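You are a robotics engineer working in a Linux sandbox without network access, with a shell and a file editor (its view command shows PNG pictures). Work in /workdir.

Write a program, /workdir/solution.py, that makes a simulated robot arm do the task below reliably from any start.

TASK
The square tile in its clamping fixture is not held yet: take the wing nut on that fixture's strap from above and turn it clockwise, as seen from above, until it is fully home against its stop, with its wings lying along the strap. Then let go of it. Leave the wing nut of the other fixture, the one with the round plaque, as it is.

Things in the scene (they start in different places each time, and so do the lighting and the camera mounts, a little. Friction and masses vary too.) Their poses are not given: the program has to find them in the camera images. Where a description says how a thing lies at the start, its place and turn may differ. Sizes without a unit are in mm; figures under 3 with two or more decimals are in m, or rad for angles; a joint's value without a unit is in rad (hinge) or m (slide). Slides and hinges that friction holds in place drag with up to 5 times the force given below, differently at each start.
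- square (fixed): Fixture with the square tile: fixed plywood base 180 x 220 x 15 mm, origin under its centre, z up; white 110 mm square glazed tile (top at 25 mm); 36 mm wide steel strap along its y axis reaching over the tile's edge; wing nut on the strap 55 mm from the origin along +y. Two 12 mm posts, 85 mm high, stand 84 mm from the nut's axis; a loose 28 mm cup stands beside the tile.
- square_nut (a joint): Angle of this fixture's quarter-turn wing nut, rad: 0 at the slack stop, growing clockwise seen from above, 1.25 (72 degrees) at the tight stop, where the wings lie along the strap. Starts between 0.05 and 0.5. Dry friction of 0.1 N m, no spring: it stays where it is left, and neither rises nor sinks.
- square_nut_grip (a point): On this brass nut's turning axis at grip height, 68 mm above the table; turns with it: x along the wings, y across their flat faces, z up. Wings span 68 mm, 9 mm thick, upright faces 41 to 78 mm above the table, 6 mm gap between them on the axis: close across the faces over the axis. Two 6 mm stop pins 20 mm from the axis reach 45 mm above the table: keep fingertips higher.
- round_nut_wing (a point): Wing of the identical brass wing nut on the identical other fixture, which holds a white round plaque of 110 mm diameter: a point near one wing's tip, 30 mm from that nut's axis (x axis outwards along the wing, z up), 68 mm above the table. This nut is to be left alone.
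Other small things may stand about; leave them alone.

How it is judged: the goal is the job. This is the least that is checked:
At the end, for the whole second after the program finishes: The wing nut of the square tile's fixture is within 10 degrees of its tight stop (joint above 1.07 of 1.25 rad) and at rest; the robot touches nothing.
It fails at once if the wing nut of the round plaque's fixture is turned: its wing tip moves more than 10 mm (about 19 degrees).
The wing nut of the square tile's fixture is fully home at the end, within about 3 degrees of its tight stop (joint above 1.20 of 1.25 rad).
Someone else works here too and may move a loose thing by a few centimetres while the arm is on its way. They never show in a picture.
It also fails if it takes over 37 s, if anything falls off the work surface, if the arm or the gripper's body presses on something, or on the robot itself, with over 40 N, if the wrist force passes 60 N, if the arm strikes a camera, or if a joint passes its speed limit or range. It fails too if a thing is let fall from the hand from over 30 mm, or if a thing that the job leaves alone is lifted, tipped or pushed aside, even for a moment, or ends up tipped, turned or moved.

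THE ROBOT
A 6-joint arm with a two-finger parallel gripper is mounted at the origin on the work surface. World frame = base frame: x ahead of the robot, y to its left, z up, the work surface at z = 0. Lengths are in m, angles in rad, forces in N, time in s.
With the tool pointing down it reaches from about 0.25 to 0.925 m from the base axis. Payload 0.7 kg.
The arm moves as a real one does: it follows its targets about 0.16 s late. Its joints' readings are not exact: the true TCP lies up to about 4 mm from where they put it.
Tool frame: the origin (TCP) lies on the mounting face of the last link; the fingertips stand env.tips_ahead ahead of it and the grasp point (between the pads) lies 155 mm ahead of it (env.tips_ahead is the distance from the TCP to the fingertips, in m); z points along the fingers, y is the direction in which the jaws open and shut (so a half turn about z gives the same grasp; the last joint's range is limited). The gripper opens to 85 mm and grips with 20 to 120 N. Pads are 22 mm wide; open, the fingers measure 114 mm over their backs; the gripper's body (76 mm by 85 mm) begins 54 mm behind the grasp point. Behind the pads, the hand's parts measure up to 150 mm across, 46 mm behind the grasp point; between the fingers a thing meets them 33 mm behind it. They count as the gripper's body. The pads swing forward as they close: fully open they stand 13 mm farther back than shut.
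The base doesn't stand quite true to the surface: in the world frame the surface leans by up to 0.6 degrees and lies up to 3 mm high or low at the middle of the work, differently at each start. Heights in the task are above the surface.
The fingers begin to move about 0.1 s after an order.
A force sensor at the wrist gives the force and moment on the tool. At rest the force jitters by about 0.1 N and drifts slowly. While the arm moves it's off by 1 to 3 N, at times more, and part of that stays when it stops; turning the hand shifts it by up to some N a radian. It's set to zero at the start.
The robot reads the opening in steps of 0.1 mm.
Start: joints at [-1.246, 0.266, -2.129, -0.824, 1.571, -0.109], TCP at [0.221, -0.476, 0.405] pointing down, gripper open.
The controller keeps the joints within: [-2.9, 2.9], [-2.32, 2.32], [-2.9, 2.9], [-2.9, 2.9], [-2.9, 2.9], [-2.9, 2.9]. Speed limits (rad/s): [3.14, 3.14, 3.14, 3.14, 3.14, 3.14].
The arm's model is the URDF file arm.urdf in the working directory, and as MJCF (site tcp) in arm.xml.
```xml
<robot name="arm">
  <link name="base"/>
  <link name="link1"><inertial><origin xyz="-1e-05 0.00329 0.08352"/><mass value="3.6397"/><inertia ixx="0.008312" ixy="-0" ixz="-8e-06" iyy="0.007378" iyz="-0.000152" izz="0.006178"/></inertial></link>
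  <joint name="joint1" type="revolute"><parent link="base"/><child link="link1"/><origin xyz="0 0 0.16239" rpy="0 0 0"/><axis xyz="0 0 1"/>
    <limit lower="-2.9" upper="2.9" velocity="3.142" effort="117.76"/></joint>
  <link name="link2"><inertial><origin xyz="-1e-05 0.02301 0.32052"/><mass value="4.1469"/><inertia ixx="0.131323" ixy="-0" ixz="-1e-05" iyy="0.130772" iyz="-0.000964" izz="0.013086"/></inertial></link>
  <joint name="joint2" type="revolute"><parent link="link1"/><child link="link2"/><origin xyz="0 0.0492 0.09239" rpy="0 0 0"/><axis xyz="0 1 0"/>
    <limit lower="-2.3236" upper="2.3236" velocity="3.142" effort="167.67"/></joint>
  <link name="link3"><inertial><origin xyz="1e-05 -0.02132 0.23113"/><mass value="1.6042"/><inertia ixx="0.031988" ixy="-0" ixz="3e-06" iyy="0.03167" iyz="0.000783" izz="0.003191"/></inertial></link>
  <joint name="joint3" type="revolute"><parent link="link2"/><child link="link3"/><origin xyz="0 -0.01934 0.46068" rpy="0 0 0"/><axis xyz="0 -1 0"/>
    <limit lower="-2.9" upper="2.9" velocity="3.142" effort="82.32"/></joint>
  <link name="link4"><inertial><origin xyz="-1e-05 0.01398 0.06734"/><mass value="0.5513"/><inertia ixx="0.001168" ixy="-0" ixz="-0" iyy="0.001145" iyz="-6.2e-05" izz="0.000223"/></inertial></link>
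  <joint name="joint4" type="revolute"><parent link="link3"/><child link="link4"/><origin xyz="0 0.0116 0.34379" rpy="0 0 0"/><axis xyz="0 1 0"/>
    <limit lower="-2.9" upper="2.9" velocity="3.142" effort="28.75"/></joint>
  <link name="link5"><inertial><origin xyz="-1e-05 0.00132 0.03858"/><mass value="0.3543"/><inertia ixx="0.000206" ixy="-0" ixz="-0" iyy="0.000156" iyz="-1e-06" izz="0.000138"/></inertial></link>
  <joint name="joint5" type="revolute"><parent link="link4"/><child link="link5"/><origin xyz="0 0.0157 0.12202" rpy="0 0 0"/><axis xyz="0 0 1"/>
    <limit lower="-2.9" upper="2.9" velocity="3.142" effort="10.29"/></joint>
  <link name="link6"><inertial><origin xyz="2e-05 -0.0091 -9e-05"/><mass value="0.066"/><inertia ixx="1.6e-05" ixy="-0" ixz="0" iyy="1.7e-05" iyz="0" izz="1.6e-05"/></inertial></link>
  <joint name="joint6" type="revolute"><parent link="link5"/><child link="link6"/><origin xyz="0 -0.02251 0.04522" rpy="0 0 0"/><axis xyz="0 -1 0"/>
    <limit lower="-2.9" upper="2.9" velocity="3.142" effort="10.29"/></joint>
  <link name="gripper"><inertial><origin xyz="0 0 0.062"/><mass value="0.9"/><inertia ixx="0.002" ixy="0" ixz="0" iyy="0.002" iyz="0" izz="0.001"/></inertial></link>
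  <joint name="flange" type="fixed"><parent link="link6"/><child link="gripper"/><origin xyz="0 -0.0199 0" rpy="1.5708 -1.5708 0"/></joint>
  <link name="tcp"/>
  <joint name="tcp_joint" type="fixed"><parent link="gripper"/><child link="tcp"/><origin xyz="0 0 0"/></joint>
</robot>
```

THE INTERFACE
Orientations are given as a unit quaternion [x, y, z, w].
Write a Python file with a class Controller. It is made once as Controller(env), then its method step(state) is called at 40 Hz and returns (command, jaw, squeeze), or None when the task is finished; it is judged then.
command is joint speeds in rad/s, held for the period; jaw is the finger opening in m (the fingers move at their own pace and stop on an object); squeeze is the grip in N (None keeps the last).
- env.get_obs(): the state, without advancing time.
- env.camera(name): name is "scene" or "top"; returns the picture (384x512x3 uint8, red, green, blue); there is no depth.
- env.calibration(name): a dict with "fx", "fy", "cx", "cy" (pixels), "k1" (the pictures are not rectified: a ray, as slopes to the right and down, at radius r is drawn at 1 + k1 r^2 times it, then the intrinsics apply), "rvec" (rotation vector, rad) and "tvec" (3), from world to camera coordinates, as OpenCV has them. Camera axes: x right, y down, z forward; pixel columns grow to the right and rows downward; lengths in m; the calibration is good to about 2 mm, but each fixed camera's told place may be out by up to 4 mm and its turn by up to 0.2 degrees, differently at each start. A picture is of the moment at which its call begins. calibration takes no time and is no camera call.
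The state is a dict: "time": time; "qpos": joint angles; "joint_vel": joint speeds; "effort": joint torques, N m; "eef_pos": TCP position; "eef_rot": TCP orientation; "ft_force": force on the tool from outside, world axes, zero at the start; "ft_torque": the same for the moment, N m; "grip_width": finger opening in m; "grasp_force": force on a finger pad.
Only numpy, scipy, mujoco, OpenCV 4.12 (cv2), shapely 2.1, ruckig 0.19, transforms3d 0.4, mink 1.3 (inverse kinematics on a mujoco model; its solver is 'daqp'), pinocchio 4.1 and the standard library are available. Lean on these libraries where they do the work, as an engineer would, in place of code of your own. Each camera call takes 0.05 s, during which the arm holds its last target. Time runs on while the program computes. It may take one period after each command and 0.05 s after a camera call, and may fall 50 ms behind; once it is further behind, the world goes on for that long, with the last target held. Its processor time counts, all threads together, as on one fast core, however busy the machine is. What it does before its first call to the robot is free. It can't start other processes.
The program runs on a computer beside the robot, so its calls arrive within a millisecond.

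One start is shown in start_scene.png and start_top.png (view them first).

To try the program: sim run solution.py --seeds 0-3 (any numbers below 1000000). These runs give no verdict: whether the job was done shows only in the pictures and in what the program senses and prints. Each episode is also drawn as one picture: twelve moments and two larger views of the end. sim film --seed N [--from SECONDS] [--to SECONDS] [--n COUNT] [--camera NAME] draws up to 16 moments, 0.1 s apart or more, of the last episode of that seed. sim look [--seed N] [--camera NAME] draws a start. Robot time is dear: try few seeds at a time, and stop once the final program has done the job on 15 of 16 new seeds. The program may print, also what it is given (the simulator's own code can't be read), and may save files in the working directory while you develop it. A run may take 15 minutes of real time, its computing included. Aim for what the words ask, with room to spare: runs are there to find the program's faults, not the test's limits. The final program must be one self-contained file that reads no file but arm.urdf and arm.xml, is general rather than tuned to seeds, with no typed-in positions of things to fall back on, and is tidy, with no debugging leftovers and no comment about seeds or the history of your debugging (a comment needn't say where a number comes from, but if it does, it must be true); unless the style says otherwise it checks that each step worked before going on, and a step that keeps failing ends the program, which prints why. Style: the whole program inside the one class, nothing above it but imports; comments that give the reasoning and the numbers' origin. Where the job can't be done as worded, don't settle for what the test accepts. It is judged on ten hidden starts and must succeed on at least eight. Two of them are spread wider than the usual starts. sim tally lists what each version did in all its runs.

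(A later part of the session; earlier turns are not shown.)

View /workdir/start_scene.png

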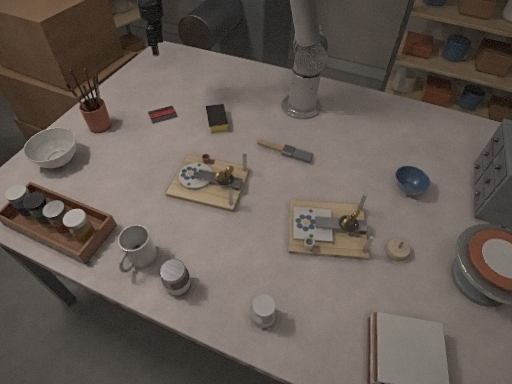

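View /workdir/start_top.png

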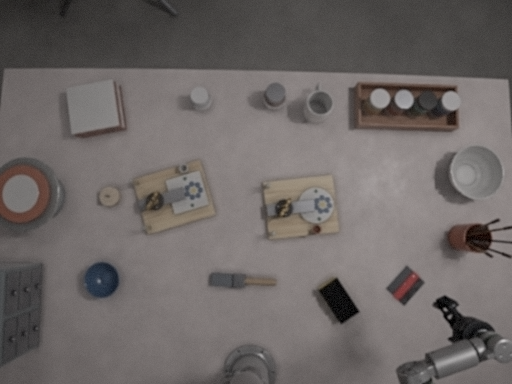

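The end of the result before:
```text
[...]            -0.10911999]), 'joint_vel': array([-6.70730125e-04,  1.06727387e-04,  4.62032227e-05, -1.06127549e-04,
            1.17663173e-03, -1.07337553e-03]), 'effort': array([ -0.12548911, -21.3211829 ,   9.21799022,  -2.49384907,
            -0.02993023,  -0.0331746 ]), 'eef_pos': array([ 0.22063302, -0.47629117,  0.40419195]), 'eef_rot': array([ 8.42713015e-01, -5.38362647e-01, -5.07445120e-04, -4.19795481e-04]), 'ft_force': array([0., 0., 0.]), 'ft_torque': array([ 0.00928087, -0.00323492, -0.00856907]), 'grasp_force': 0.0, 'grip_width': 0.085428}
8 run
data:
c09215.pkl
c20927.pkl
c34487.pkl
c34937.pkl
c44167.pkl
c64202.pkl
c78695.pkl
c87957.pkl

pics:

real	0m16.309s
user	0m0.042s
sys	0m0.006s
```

```bash
cd /workdir/data; i=0; for k in 78695 87957 44167 34487 20927 34937 64202 09215; do mv c$k.pkl s$i.pkl; i=$((i+1)); done; cd ..; cat > util.py <<'E'
import numpy as np, cv2, pickle
def load(i): return pickle.load(open(f'/workdir/data/s{i}.pkl','rb'))
def proj(c,P):
    R=cv2.Rodrigues(np.array(c['rvec']))[0]; Q=P@R.T+c['tvec']; s=Q[...,:2]/Q[...,2:]
    s=s*(1+c['k1']*(s**2).sum(-1,keepdims=True)); return s*[c['fx'],c['fy']]+[c['cx'],c['cy']]
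def samp(im,c,P):
    uv=proj(c,P).astype(np.float32); return cv2.remap(im,uv[...,0],uv[...,1],cv2.INTER_CUBIC)
def mean(d,n): return np.mean(d[n]['im'],0).astype(np.float32)
E
python3 -c "
from util import *
for n in ('top','scene'):
    ims=[mean(load(i),n)[...,::-1] for i in range(8)]+[np.zeros((384,512,3))]
    cv2.imwrite(f'/tmp/{n}.png',np.vstack([np.hstack(ims[i*3:i*3+3]) for i in range(3)]))
    d=load(0); c=d[n]['cal'];R=cv2.Rodrigues(c['rvec'])[0];print(-R.T@c['tvec'], np.std(d[n]['im'],0,ddof=1).mean(), [x.mean() for x in d[n]['im']])
"
```

View /tmp/top.png

View /tmp/scene.png

```text
[ 0.43439727 -0.00279195  1.20795389] 1.8935156464534342 [np.float64(103.66080050998264), np.float64(103.65775214301215), np.float64(103.6576639811198), np.float64(103.65839131673177)]
[1.09216018 0.27500809 0.86205008] 2.1666679210355513 [np.float64(92.97813924153645), np.float64(92.97891404893663), np.float64(92.9808349609375), np.float64(92.9793718126085)]
[ WARN:0@0.124] global loadsave.cpp:1063 imwrite_ Unsupported depth image for selected encoder is fallbacked to CV_8U.
```

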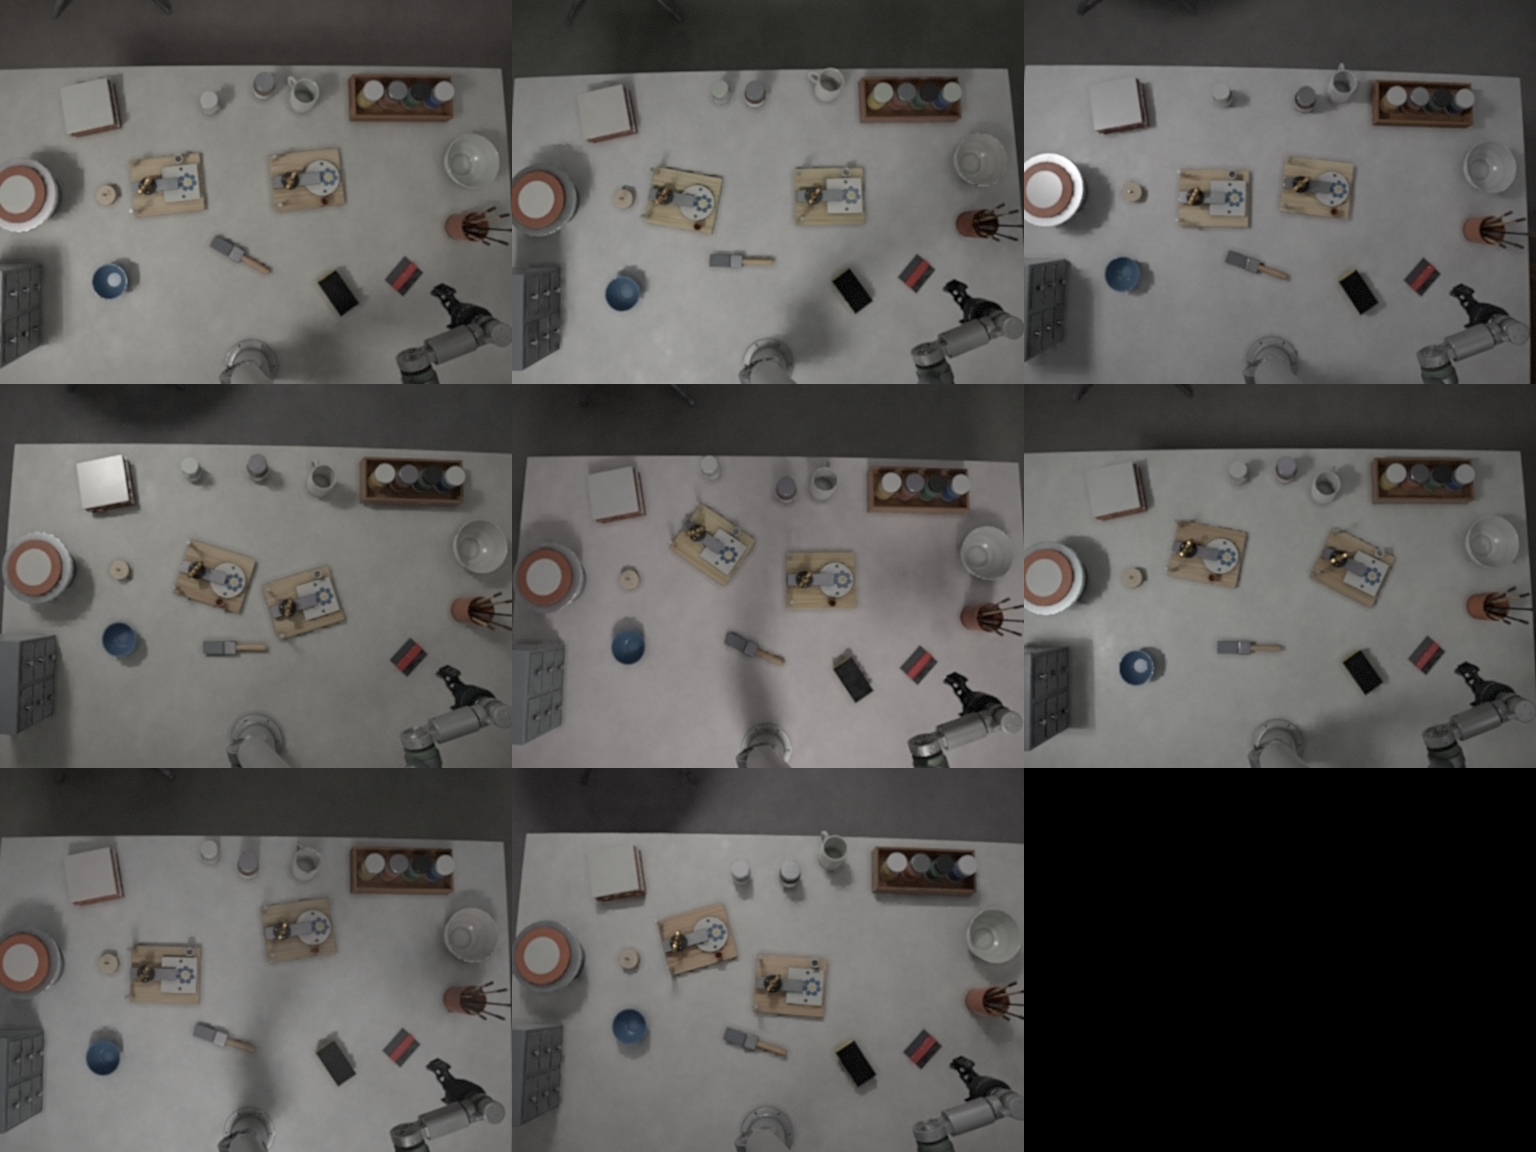

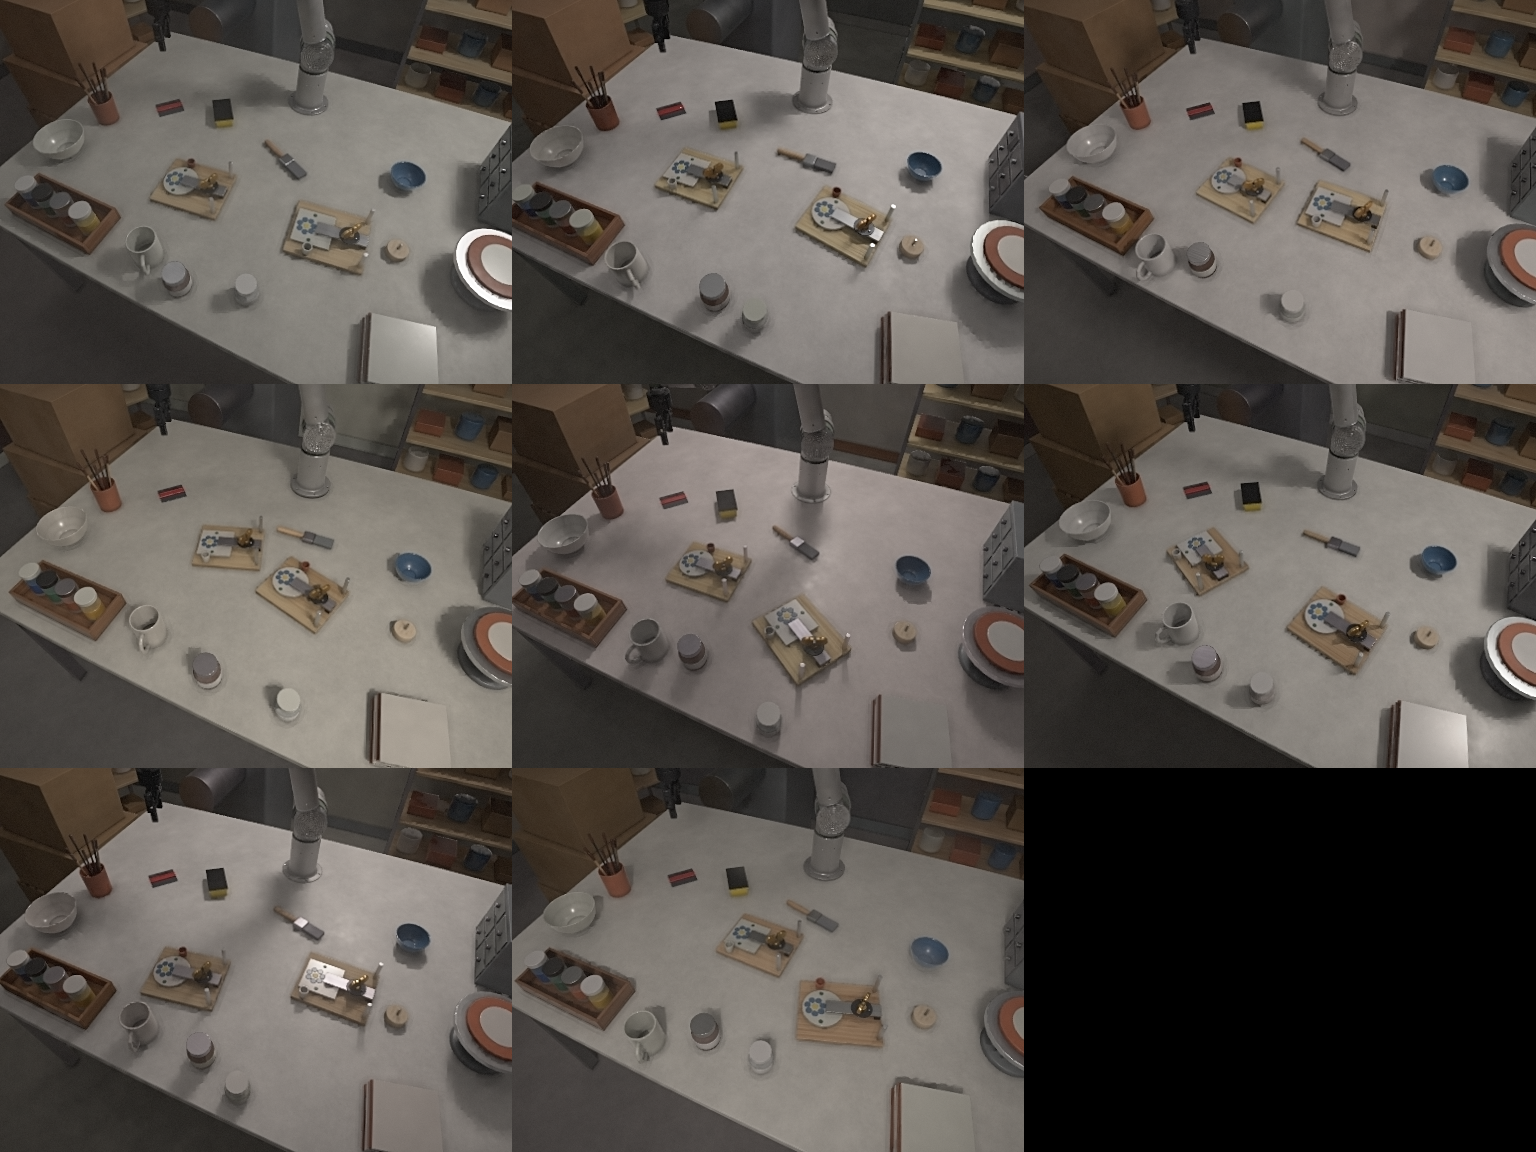

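```bash
cd /workdir; ls . data; cat > t1.py <<'E'
from util import *
xs=np.arange(0.2,0.85,.002); ys=np.arange(-.5,.5,.002)
X,Y=np.meshgrid(xs,ys,indexing='ij'); P=np.stack([X,Y,X*0+.015],-1)
rows=[]
for i in (0,4,6,7):
    d=load(i); r=[]
    for n in ('top','scene'):
        im=samp(mean(d,n),d[n]['cal'],P)+4
        y=np.log((im[...,0]+im[...,1])/2/im[...,2]); y-=np.nanmedian(y)
        r.append(np.clip(80+y*300,0,255))
    rows.append(np.hstack(r))
cv2.imwrite('/tmp/a.png',np.nan_to_num(np.vstack(rows)).astype(np.uint8))
E
python3 t1.py
```

View /tmp/a.png

```text
.:
arm.urdf
arm.xml
cap.py
data
pics
start_scene.png
start_top.png
util.py

data:
s0.pkl
s1.pkl
s2.pkl
s3.pkl
s4.pkl
s5.pkl
s6.pkl
s7.pkl
/workdir/t1.py:9: RuntimeWarning: invalid value encountered in log
  y=np.log((im[...,0]+im[...,1])/2/im[...,2]); y-=np.nanmedian(y)
```

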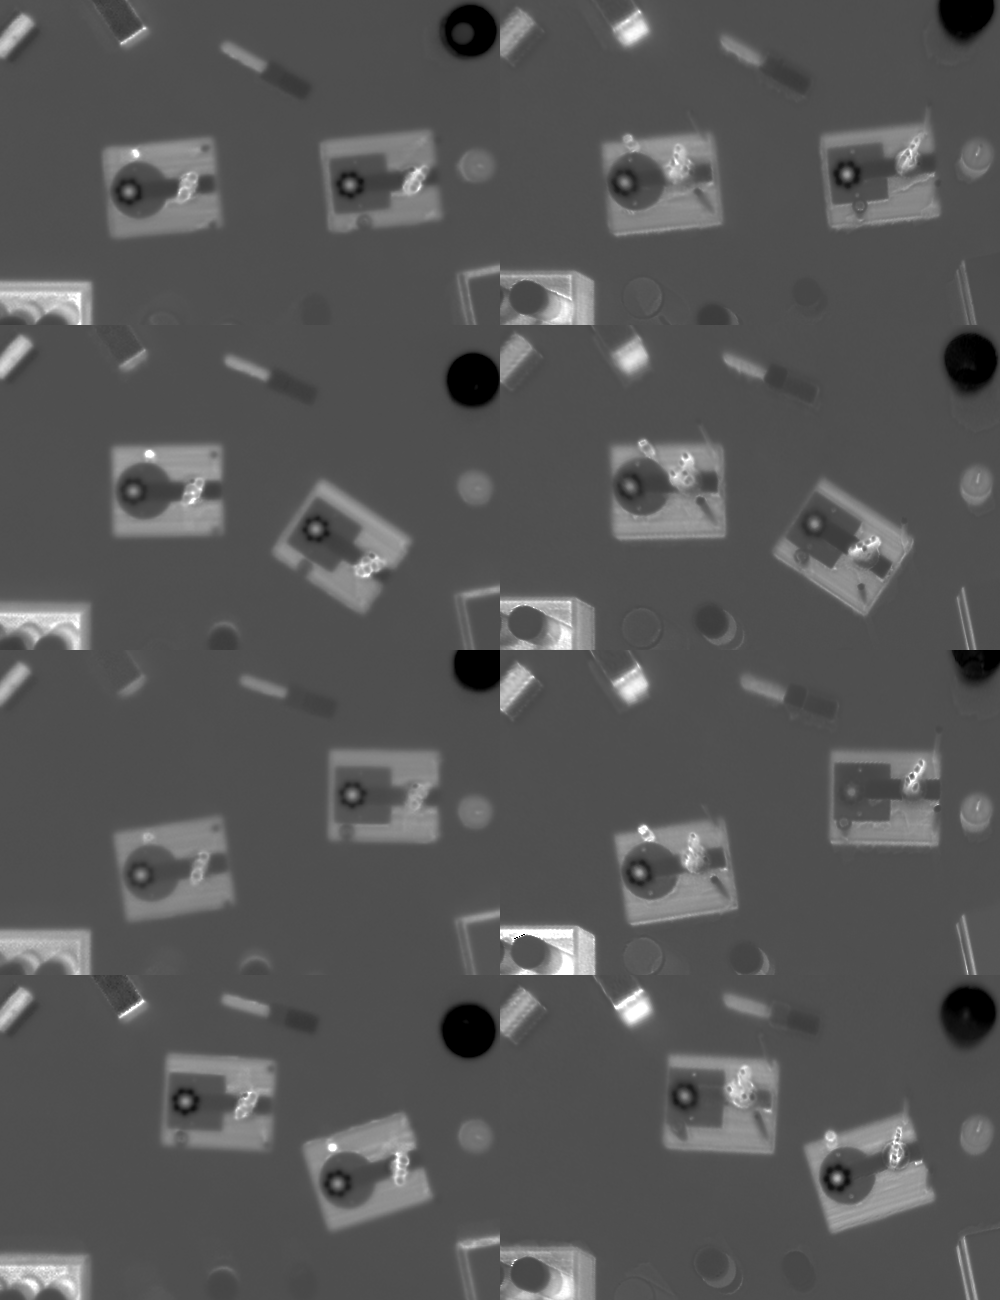

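```bash
cd /workdir; cat > t2.py <<'E'
from util import *
def yel(im): return np.log(((im[...,0]+im[...,1])/2+4)/(im[...,2]+4))
xs=np.arange(0.2,0.85,.002); ys=np.arange(-.5,.5,.002)
X,Y=np.meshgrid(xs,ys,indexing='ij'); P=np.stack([X,Y,X*0+.015],-1)
g=np.arange(-.13,.13,.0005); U,V=np.meshgrid(g,-g)
out=[];poses={}
for i in range(8):
    d=load(i); c=d['top']['cal']; im=mean(d,'top'); y=samp(yel(im),c,P); y-=np.median(y)
    m=cv2.morphologyEx((y>.11).astype(np.uint8),cv2.MORPH_CLOSE,np.ones((3,3)))
    for k in cv2.findContours(m,0,1)[0]:
        (cx,cy),(w,h),a=cv2.minAreaRect(k)
        if 80<min(w,h)<100 and 100<max(w,h)<120:
            a=np.radians(a+(0 if w>h else 90)); e=np.array([np.sin(a),np.cos(a)]); e*=np.sign(e[1])
            o=np.array([.2+cy*.002,-.5+cx*.002]); ex=np.array([e[1],-e[0]])
            print(i,o.round(3),np.degrees(np.arctan2(ex[1],ex[0])).round(1),w*2,h*2)
            f=lambda z:np.dstack([o+U[...,None]*ex+V[...,None]*e,U*0+z])
            out.append([samp(im,c,f(z)) for z in (.025,.07)])
a=np.array(out)[...,::-1]*1.5
av=np.hstack(a.mean(0)); av=cv2.resize(av,None,fx=1.5,fy=1.5)
for k in range(0,27*2):
    for j in range(27): cv2.circle(av,(k*30,j*30),1,(0,0,255) if (k%26-13)%5 or (j-13)%5 else (0,255,0),-1)
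cv2.imwrite('/tmp/a.png',av.clip(0,255).astype(np.uint8))
n=[cv2.resize(x[1][50:250,160:360],None,fx=1.5,fy=1.5) for x in a]
cv2.imwrite('/tmp/b.png',np.vstack([np.hstack(n[i*4:i*4+4]) for i in range(len(n)//4)]).clip(0,255).astype(np.uint8))
E
python3 t2.py
```

View /tmp/a.png

View /tmp/b.png

```text
0 [ 0.575 -0.177] 5.7 181.6938018798828 222.6893310546875
0 [0.561 0.26 ] 6.6 182.40130615234375 224.121826171875
1 [ 0.519 -0.2  ] 0.0 182.0 220.0
1 [0.516 0.264] -11.6 222.66249084472656 185.78958129882812
2 [ 0.555 -0.135] -5.9 223.1675262451172 181.2692108154297
2 [0.515 0.191] 0.0 182.0 222.0
3 [0.509 0.141] -16.4 222.5460662841797 182.51483154296875
3 [ 0.433 -0.142] 18.4 185.30947875976562 219.46205139160156
4 [0.643 0.184] -34.2 225.42803955078125 183.93603515625
4 [ 0.53  -0.166] 1.0 181.75672912597656 218.96505737304688
5 [0.6   0.214] -12.0 225.67190551757812 181.92770385742188
5 [ 0.549 -0.245] -27.1 222.20693969726562 183.39234924316406
6 [ 0.637 -0.152] 8.9 181.1573028564453 217.72970581054688
6 [0.492 0.268] 0.0 184.0 216.0
7 [0.591 0.234] 17.8 186.93759155273438 220.4626007080078
7 [ 0.453 -0.063] -2.5 217.96798706054688 184.43446350097656
```

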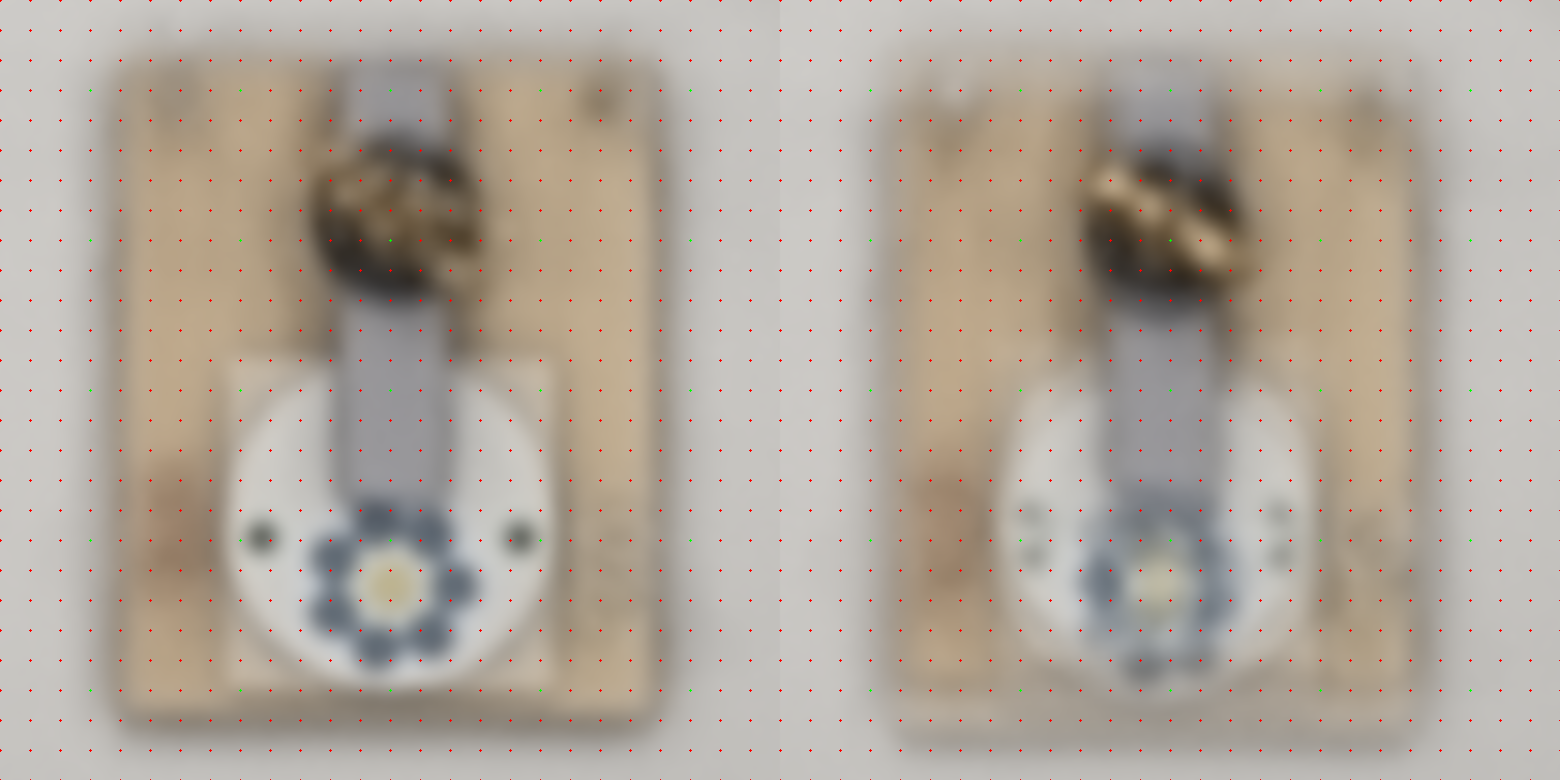

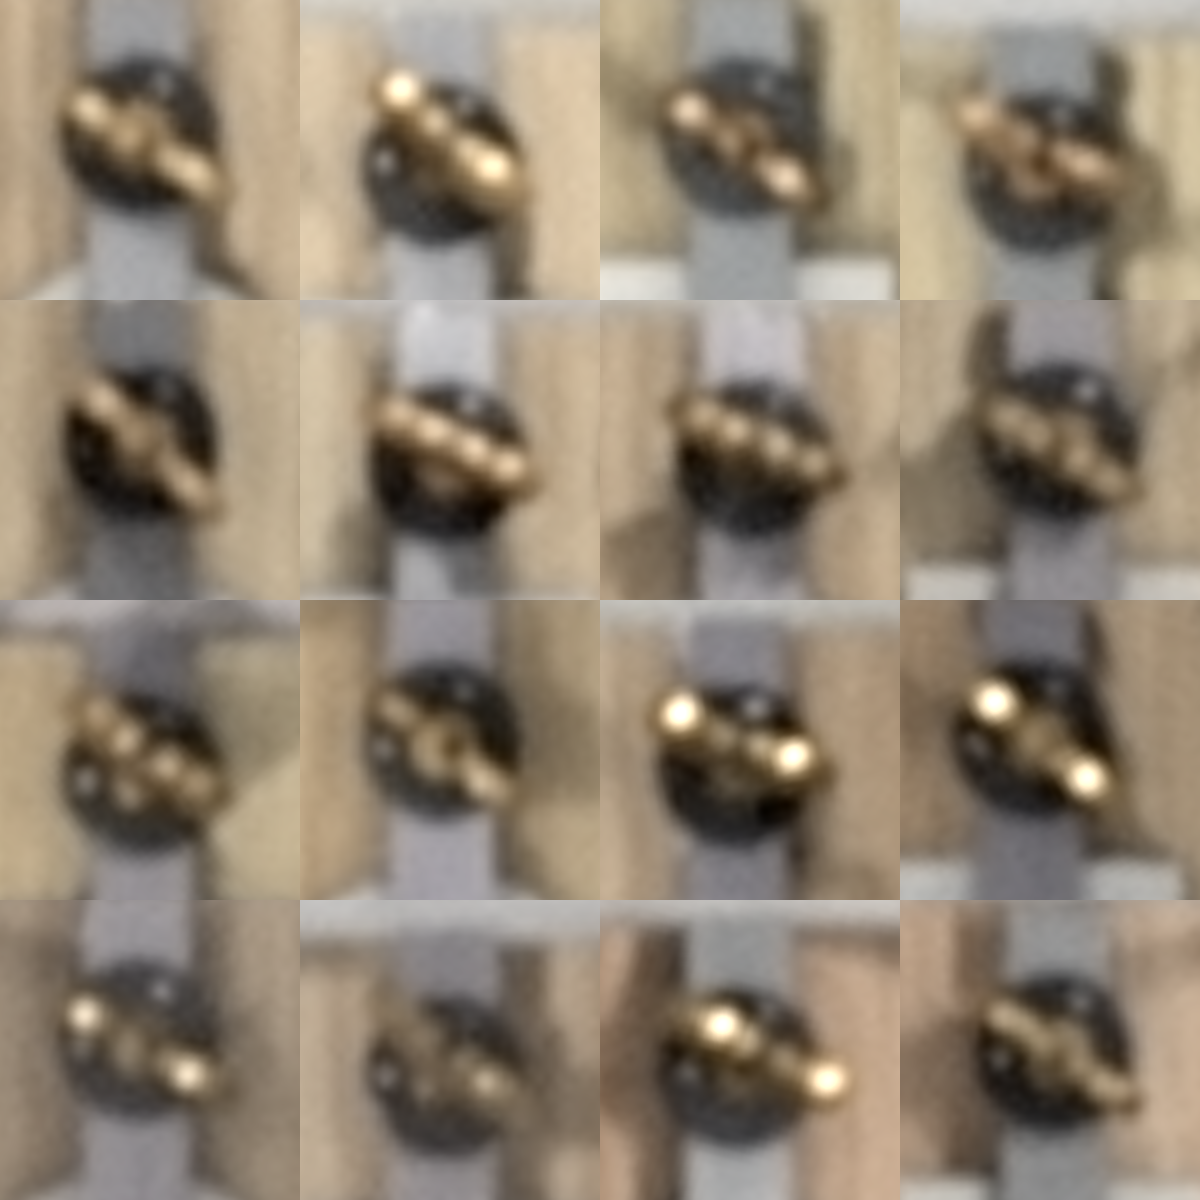

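```bash
cd /workdir; cat > solution.py <<'E'
import cv2
import mink
import mujoco
import numpy as np
from ruckig import InputParameter, Ruckig, Trajectory
from scipy.optimize import least_squares
from scipy.spatial.transform import Rotation
from scipy.special import expit


class Controller:
    """Turns the wing nut of the square tile's fixture clockwise against its stop.

    Both cameras find the fixture and the wings. They and the arm are each out by
    millimetres, and the nut cannot give way, so the hand yields to the wrist force
    while it grips and turns. The stop is felt as a rise in torque, and a last
    picture confirms that the wings lie along the strap.

    A hand pose is [x, y, height of the shut fingertips, yaw of the tool's x axis],
    always pointing down; in a grip, the tool's x axis lies along the wings.
    A fixture pose is [x, y, yaw]. Units are m, rad, N and s.
    """

    class Failure(Exception):
        """A step did not work; the message says why."""

    DT = 1 / 40
    TIME_LIMIT = 37.0
    CAMERAS = ("top", "scene")

    # The fixture, from the task's description (half sizes).
    BOARD_HALF, BOARD_TOP = (0.090, 0.110), 0.015
    TILE_HALF, TILE_TOP = 0.055, 0.025
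    STRAP_HALF = 0.018
    NUT_Y = 0.055
    WING_HALF, WING_FOOT, WING_TOP = (0.034, 0.0045), 0.041, 0.078
    NUT_TRAVEL = 1.25
    # The fixture, estimated from rectified pictures.
    TILE_Y, FLOWER_Y = -0.045, -0.066
    FLOWER_RADII = (0.028, 0.015, 0.009)  # outside and inside of the petals; the heart
    STRAP_ENDS, STRAP_TOP = (-0.038, 0.108), 0.032
    DISC_RADIUS, DISC_TOP = 0.027, 0.035
    HUB_RADIUS, HUB_TOP = 0.011, 0.048

    # Table and arm together may be 9 mm out in height. Fingertips at 58 mm then still
    # clear the 45 mm stop pins, and still cover 11 mm of the wings.
    GRIP_HEIGHT = 0.058
    HOVER_HEIGHT = 0.100
    # Leaves 17 mm each side of the wings, and keeps the fingers well inside the posts.
    JAW_OPEN = 0.044
    # The gripper's least force cannot overload the wrist while the hand is off centre.
    # The firm grip on 22 mm pads carries about 2 N m; the nut drags with up to 0.5.
    SOFT_GRIP, FIRM_GRIP = 20.0, 100.0
    MAX_DRAG = 0.5
    STOP_TORQUE = 0.9
    # Sideways speed per newton; low, as the arm lags 0.16 s and the contact is stiff.
    YIELD_GAIN = 1.5e-4

    def __init__(self, env):
        self.arm = mink.Configuration(mujoco.MjModel.from_xml_path("arm.xml"))
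        self.tcp_task = mink.FrameTask("tcp", "site", position_cost=1.0, orientation_cost=0.3)
        self.env = env
        self.calibration = {name: env.calibration(name) for name in self.CAMERAS}
        self.state = env.get_obs()
        self.arm.update(np.array(self.state["qpos"]))
        self.start = self.hand_pose()
        self.target = self.start.copy()
        self.jaw, self.squeeze = self.JAW_OPEN, self.SOFT_GRIP
        self.load_zero = np.zeros(4)
        self.script = self.run()

    def step(self, state):
        """Advances the script, which yields once per period, and follows its target."""
        self.state = state
        try:
            next(self.script)
            return self.joint_speeds(), self.jaw, self.squeeze
        except StopIteration:
            return None
        except self.Failure as failure:
            print(f"Giving up: {failure}")
            return None

    # ------------------------------------------------------------------ the job

    def run(self):
        yield

    # ------------------------------------------------------------------- vision

    def look(self):
        """Each camera's yellowness, log((R + G) / 2B), averaged over three pictures.

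        Plywood and brass are yellow; table, tile and steel are not. As a ratio it
        ignores shadows, and the light's tint only adds a constant.
        """
        views = {}
        for name in self.CAMERAS:
            frames = [self.env.camera(name) for _ in range(3)]
            # The added grey levels keep the noise of black pixels out of the ratio.
            rgb = np.mean(frames, axis=0, dtype=np.float32) + 8
            views[name] = np.log((rgb[..., 0] + rgb[..., 1]) / (2 * rgb[..., 2]))
        return views

    def lens(self, name):
        """Camera matrix and distortion, as OpenCV takes them."""
        c = self.calibration[name]
        matrix = np.array([[c["fx"], 0, c["cx"]], [0, c["fy"], c["cy"]], [0, 0, 1]])
        return matrix, np.array([c["k1"], 0, 0, 0])

    def mount(self, name):
        """The camera's place in the world, and its rotation from camera to world axes."""
        c = self.calibration[name]
        to_world = Rotation.from_rotvec(np.array(c["rvec"])).inv()
        return -to_world.apply(np.array(c["tvec"])), to_world

    def project(self, name, xy, height):
        """Pixel (column, row) of each of the points xy at that height."""
        c = self.calibration[name]
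        points = np.column_stack([xy, np.full(len(xy), height)])
        return cv2.projectPoints(points, c["rvec"], c["tvec"], *self.lens(name))[0][:, 0]

    def patch(self, name, view, outline, heights):
        """Yellowness of the pixels that see an upright prism, and their rays (dx/dz, dy/dz)."""
        corners = np.vstack([self.project(name, outline, height) for height in heights])
        mask = np.zeros(view.shape, np.uint8)
        cv2.fillConvexPoly(mask, cv2.convexHull(corners.round().astype(np.int32)), 1)
        rows, columns = np.nonzero(mask)
        pixels = np.column_stack([columns, rows]).astype(float)
        slopes = cv2.undistortPoints(pixels[:, None], *self.lens(name))[:, 0]
        rays = self.mount(name)[1].apply(np.column_stack([slopes, np.ones(len(slopes))]))
        return view[rows, columns], rays[:, :2] / rays[:, 2:]

    @staticmethod
    def turned(xy, angle):
        cos, sin = np.cos(angle), np.sin(angle)
        return np.asarray(xy) @ np.array([[cos, sin], [-sin, cos]])

    def on_fixture(self, pose, xy):
        return pose[:2] + self.turned(xy, pose[2])

    def draw(self, at, shape, slack=None):
        """The share of each pixel that each part of a fixture covers, a column per part.

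        at(z) gives the pixels' places in the fixture's frame at height z. slack is the
        angle that the wings still have to turn; without it they are not drawn.
        """
        def box(y, half, turn=0.0):
            return lambda z: (np.abs(self.turned(at(z) - [0, y], -turn)) - half).max(axis=1)

        def disc(y, radius):
            return lambda z: np.hypot(*(at(z) - [0, y]).T) - radius

        tile = box if shape == "square" else disc
        strap_half = (self.STRAP_HALF, np.ptp(self.STRAP_ENDS) / 2)
        parts = [
            (box(0, self.BOARD_HALF), (0, self.BOARD_TOP)),
            (tile(self.TILE_Y, self.TILE_HALF), (self.BOARD_TOP, self.TILE_TOP)),
            *[(disc(self.FLOWER_Y, radius), (self.TILE_TOP,)) for radius in self.FLOWER_RADII],
            (box(np.mean(self.STRAP_ENDS), strap_half), (self.TILE_TOP, self.STRAP_TOP)),
            (disc(self.NUT_Y, self.DISC_RADIUS), (self.DISC_TOP,)),
            (disc(self.NUT_Y, self.HUB_RADIUS), (self.DISC_TOP, self.HUB_TOP)),
        ]
        if slack is not None:
            wings = box(self.NUT_Y, self.WING_HALF, np.pi / 2 + slack)
            parts.append((wings, np.linspace(self.WING_FOOT, self.WING_TOP, 6)))
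        shares = np.ones((len(at(0)), 1))
        for distance, heights in parts:
            # Edges are blurred over about two pixels of 3 mm, like the pictures'.
            cover = expit(-np.min([distance(z) for z in heights], axis=0) / 0.0016)[:, None]
            shares = np.hstack([shares * (1 - cover), cover])
        return shares

    def misfit(self, name, patch, pose, shape, slack=None):
        """Picture minus drawing, per pixel, with each part given the colour that fits best."""
        values, rays = patch
        eye = self.mount(name)[0]
        origin, rays = self.turned(eye[:2] - pose[:2], -pose[2]), self.turned(rays, -pose[2])
        shares = self.draw(lambda z: origin + rays * (z - eye[2]), shape, slack)
        return values - shares @ np.linalg.lstsq(shares, values, rcond=1e-3)[0]

    def find_boards(self, view):
        """Rough poses of the two fixtures: a template match at every turn over the arm's reach."""
        cell, half, centre = 0.006, 130, np.array([0.5, 0.0])

        def grid(nx, ny):
            return cell * np.dstack(np.meshgrid(np.arange(-nx, nx + 1), np.arange(-ny, ny + 1)))

        cells = grid(half, half)
        pixels = self.project("top", centre + cells.reshape(-1, 2), self.BOARD_TOP)
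        plan = cv2.remap(view - np.median(view), pixels.reshape(cells.shape).astype(np.float32),
                         None, cv2.INTER_LINEAR)
        # Plywood is about 0.2 yellower than the table; stronger colours must not count more.
        plan = plan.clip(0, 0.2)
        window = grid(18, 21)  # the board and a rim of table
        bare_wood = self.draw(lambda z: window.reshape(-1, 2), "square")[:, 1]
        template = bare_wood.reshape(window.shape[:2]).astype(np.float32)

        matches = []
        for degrees in range(-180, 180, 5):
            spin = cv2.getRotationMatrix2D((half, half), degrees, 1)
            scores = cv2.matchTemplate(cv2.warpAffine(plan, spin, plan.shape), template,
                                       cv2.TM_CCOEFF_NORMED)
            for _ in range(2):
                _, score, _, corner = cv2.minMaxLoc(scores)
                cv2.circle(scores, corner, 20, -1, cv2.FILLED)
                yaw = np.radians(degrees)
                xy = centre + self.turned(cells[corner[::-1]] - window[0, 0], yaw)
                matches.append((score, np.append(xy, yaw)))
        boards = []
        for score, pose in sorted(matches, key=lambda match: -match[0]):
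            if all(np.linalg.norm(pose[:2] - other[:2]) > 0.15 for other in boards):
                if len(boards)<3: print('   score',round(score,2),end='') #DBG
                boards.append(pose)
        return boards[:2]

    def fit_fixture(self, name, view, rough, shape):
        """Fits the drawing to one picture; the result has the pose as x, the misfit as cost."""
        corners = np.array([[1, 1], [1, -1], [-1, -1], [-1, 1]]) * np.add(self.BOARD_HALF, 0.015)
        patch = self.patch(name, view, self.on_fixture(rough, corners), (0, self.BOARD_TOP))
        # The robust loss discounts what is not drawn: wings, posts, cup and glare.
        return least_squares(lambda pose: self.misfit(name, patch, pose, shape), rough,
                             x_scale=[0.002, 0.002, 0.02], loss="cauchy", f_scale=0.05,
                             ftol=1e-4, max_nfev=15)

    def find_square_fixture(self, views):
        """The pose of the square tile's fixture, as each camera sees it."""
        squares = []
        for rough in self.find_boards(views["top"]):
            fits = {shape: {name: self.fit_fixture(name, views[name], rough, shape)
                            for name in self.CAMERAS} for shape in ("square", "round")}
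            cost = {shape: sum(fit.cost for fit in fits[shape].values()) for shape in fits}
            poses = {name: fit.x for name, fit in fits["square"].items()}
            gap = poses["top"] - poses["scene"]
            print('  ratio',[round(fits['square'][n].cost/fits['round'][n].cost,2) for n in self.CAMERAS],(gap*[1e3,1e3,57.3]).round(1),end='') #DBG
            agreed = np.linalg.norm(gap[:2]) < 0.025 and abs(gap[2]) < 0.06
            if agreed and cost["square"] < 0.97 * cost["round"]:
                squares.append(poses)
        if len(squares) != 1:
            raise self.Failure(f"saw {len(squares)} fixtures with a square tile instead of one")
        return squares[0]

    def locate_nut(self, poses):
        """Where the nut's axis meets the table, and the direction of the strap.

        Each camera's fit fixes a line of sight. The two lines and the table's stated
        height are about equally uncertain, so the point nearest to all three is taken.
        """
        rows, wanted = [[0, 0, 1]], [self.BOARD_TOP]
        for name, pose in poses.items():
            point = np.append(self.on_fixture(pose, [0, self.NUT_Y]), self.BOARD_TOP)
            sight = point - self.mount(name)[0]
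            across = np.eye(3) - np.outer(sight, sight) / (sight @ sight)
            rows.extend(across)
            wanted.extend(across @ point)
        foot = np.linalg.lstsq(rows, wanted, rcond=None)[0] - [0, 0, self.BOARD_TOP]
        return foot, np.mean([pose[2] for pose in poses.values()]) + np.pi / 2

    def measure_slack(self, views, poses, name="top"):
        """The clockwise turn from the wings to the strap, in the top picture."""
        pose = poses[name]
        around = np.linspace(0, 2 * np.pi, 16, endpoint=False)
        ring = self.WING_HALF[0] * np.column_stack([np.cos(around), np.sin(around)])
        patch = self.patch(name, views[name], self.on_fixture(pose, ring + [0, self.NUT_Y]),
                           (self.WING_FOOT, self.WING_TOP))
        slacks = np.arange(-0.2, self.NUT_TRAVEL + 0.2, 0.015)
        misfits = [np.std(self.misfit(name, patch, pose, "square", slack)) for slack in slacks]
        return slacks[np.argmin(misfits)]
E
cat > tv.py <<'E'
import sys,time,itertools,glob
from util import *
from solution import Controller
class Env:
    def __init__(s,d): s.d=d; s.k=itertools.count()
    def camera(s,n): return s.d[n]['im'][next(s.k)%len(s.d[n]['im'])]
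def mk(d):
    c=Controller.__new__(Controller); c.env=Env(d); c.calibration={n:d[n]['cal'] for n in c.CAMERAS}; return c
if __name__=='__main__':
  for i in range(8):
    c=mk(load(i)); t=time.process_time(); v=c.look(); p=c.find_square_fixture(v)
    f,a=c.locate_nut(p)
    print('\n',i,f.round(4),round(a,3),[round(c.measure_slack(v,p,n),3) for n in c.CAMERAS],round(time.process_time()-t,2))
E
OMP_NUM_THREADS=1 python3 tv.py | sed 's/np.float64//g'
```

```text
   score 1.0   score 1.0   score 1.0  ratio [(0.99), (1.0)] [-50.4  -3.3  -9.3]  ratio [(0.99), (1.0)] [-12.1 -26.2 -15.2]
Traceback (most recent call last):
  File "/workdir/tv.py", line 11, in <module>
    c=mk(load(i)); t=time.process_time(); v=c.look(); p=c.find_square_fixture(v)
                                                        ~~~~~~~~~~~~~~~~~~~~~^^^
  File "/workdir/solution.py", line 240, in find_square_fixture
    raise self.Failure(f"saw {len(squares)} fixtures with a square tile instead of one")
solution.Controller.Failure: saw 0 fixtures with a square tile instead of one
```

```bash
cd /workdir; sed -i 's/cv2.TM_CCOEFF_NORMED/cv2.TM_CCOEFF/' solution.py; OMP_NUM_THREADS=1 python3 tv.py | sed 's/np.float64//g'
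```

```text
   score 45.34   score 40.83   score 32.95  ratio [(1.48), (1.33)] [10.9  4.  -0.1]  ratio [(0.64), (0.77)] [13.5  3.7 -0.3]
 0 [0.5502 0.3146 0.0037] 1.677 [(0.955), (0.85)] 1.94
   score 50.37   score 49.31   score 26.62  ratio [(0.65), (0.87)] [-6.1  5.9 -0.3]  ratio [(1.48), (1.27)] [-4.7  6.4 -0.5]
 1 [ 0.5209 -0.1487 -0.0008] 1.569 [(1.15), (1.165)] 1.84
   score 49.07   score 48.45   score 29.91  ratio [(0.64), (0.81)] [ 5.1 -2.5 -0.4]  ratio [(1.48), (1.23)] [ 3.8 -4.2 -0.3]
 2 [0.5139 0.2487 0.0012] 1.573 [(1.06), (0.955)] 2.03
   score 48.21   score 43.83   score 31.93  ratio [(1.45), (1.31)] [-1.6 -2.7 -0.3]  ratio [(0.65), (0.81)] [-4.1 -3.3 -0.3]
 3 [ 0.4183 -0.0879 -0.0011] 1.896 [(1.18), (0.985)] 1.71
   score 52.14   score 49.53   score 30.75  ratio [(1.54), (1.33)] [ 2.2  2.8 -0.6]  ratio [(0.65), (0.75)] [ 3.2 -0.6 -0.4]
 4 [0.6721 0.2303 0.0008] 0.979 [(1.15), (1.12)] 1.9
   score 51.17   score 48.01   score 30.81  ratio [(1.46), (1.34)] [ 1.2  1.1 -0.5]  ratio [(0.68), (0.86)] [-2.8  4.2 -0.4]
 5 [ 5.759e-01 -1.975e-01 -2.000e-04] 1.1 [(1.345), (0.955)] 1.83
   score 44.45   score 42.71   score 31.23  ratio [(0.62), (0.74)] [-0.1 -0.3 -0.3]  ratio [(1.57), (1.34)] [-2.4 -0.4 -0.2]
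 6 [0.4916 0.3233 0.    ] 1.55 [(1.135), (1.045)] 1.62
   score 49.36   score 46.95   score 32.33  ratio [(1.44), (1.58)] [ 3.2 -1.5 -0. ]  ratio [(0.68), (0.79)] [ 1.6 -1.   0. ]
 7 [ 4.569e-01 -7.800e-03  3.000e-04] 1.517 [(1.27), (1.06)] 1.68
```

```bash
cd /workdir; python3 - <<'E'
s=open('solution.py').read()
a=s.index('    def look(self)'); b=s.index('    def lens(')
s=s[:a]+'''    def look(self, name):
        """A picture, averaged over three frames against the noise."""
        return np.mean([self.env.camera(name) for _ in range(3)], axis=0, dtype=np.float32)

    @staticmethod
    def yellowness(picture):
        """log((R + G) / 2B): high on plywood and brass, low on table, tile and steel.

        As a ratio it ignores shadows, and the light's tint only adds a constant.
        The added grey levels keep the noise of black pixels out of it.
        """
        red, green, blue = cv2.split(picture + 8)
        return np.log((red + green) / (2 * blue))

'''+s[b:]
s=s.replace('"""Yellowness of the pixels that','"""The pixels that')
s=s.replace('''            parts.append((wings, np.linspace(self.WING_FOOT, self.WING_TOP, 6)))
''','''            # Their rounded tops catch the light, and so count as a part of their own.
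            heights = np.linspace(self.WING_FOOT, self.WING_TOP, 6)
            parts += [(wings, heights), (wings, heights[-1:])]
''')
s=s.replace('''
        matches = []
''','''        # A faint grain keeps the normalised score low where the plan is blank.
        grain = np.random.default_rng(0).normal(0, 0.02, plan.shape).astype(np.float32)

        matches = []
''').replace('plan.shape), template,','plan.shape) + grain, template,').replace('cv2.TM_CCOEFF','cv2.TM_CCOEFF_NORMED')
s=s.replace('''    def find_square_fixture(self, views):
        """The pose of the square tile's fixture, as each camera sees it."""
''','''    def find_square_fixture(self):
        """The pose of the square tile's fixture, as each camera sees it."""
        views = {name: self.yellowness(self.look(name)) for name in self.CAMERAS}
''')
a=s.index('    def measure_slack(')
s=s[:a]+'''    def measure_slack(self, pose, name="top"):
        """The clockwise turn from the wings to the strap, in a fresh top picture.

        Full colour is used here, as highlights on the brass are white, not yellow.
        """
        around = np.linspace(0, 2 * np.pi, 16, endpoint=False)
        ring = self.DISC_RADIUS * np.column_stack([np.cos(around), np.sin(around)])
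        patch = self.patch(name, self.look(name), self.on_fixture(pose, ring + [0, self.NUT_Y]),
                           (self.DISC_TOP, self.WING_TOP))

        def misfit(guess):
            dx, dy, slack = guess
            return self.misfit(name, patch, pose + [dx, dy, 0], "square", slack).ravel()

        guesses = [[0, 0, slack] for slack in np.arange(0, self.NUT_TRAVEL, 0.05)]
        best = min(guesses, key=lambda guess: np.std(misfit(guess)))
        return least_squares(misfit, best, x_scale=[0.001, 0.001, 0.05], max_nfev=15).x[2]
'''
open('solution.py','w').write(s)
s=open('tv.py').read().replace('v=c.look(); ','').replace('fixture(v)','fixture()').replace('slack(v,p,n)','slack(p[n],n)')
open('tv.py','w').write(s)
E
OMP_NUM_THREADS=1 python3 tv.py | sed 's/np.float64//g'
```

```text
   score 0.79   score 0.79   score 0.46  ratio [(0.64), (0.77)] [13.5  3.7 -0.3]  ratio [(1.48), (1.33)] [10.8  4.  -0.1]
Traceback (most recent call last):
  File "/workdir/tv.py", line 13, in <module>
    print('\n',i,f.round(4),round(a,3),[round(c.measure_slack(p[n],n),3) for n in c.CAMERAS],round(time.process_time()-t,2))
                                              ~~~~~~~~~~~~~~~^^^^^^^^
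  File "/workdir/solution.py", line 271, in measure_slack
    patch = self.patch(name, self.look(name), self.on_fixture(pose, ring + [0, self.NUT_Y]),
  File "/workdir/solution.py", line 128, in patch
ValueError: too many values to unpack (expected 2)
```

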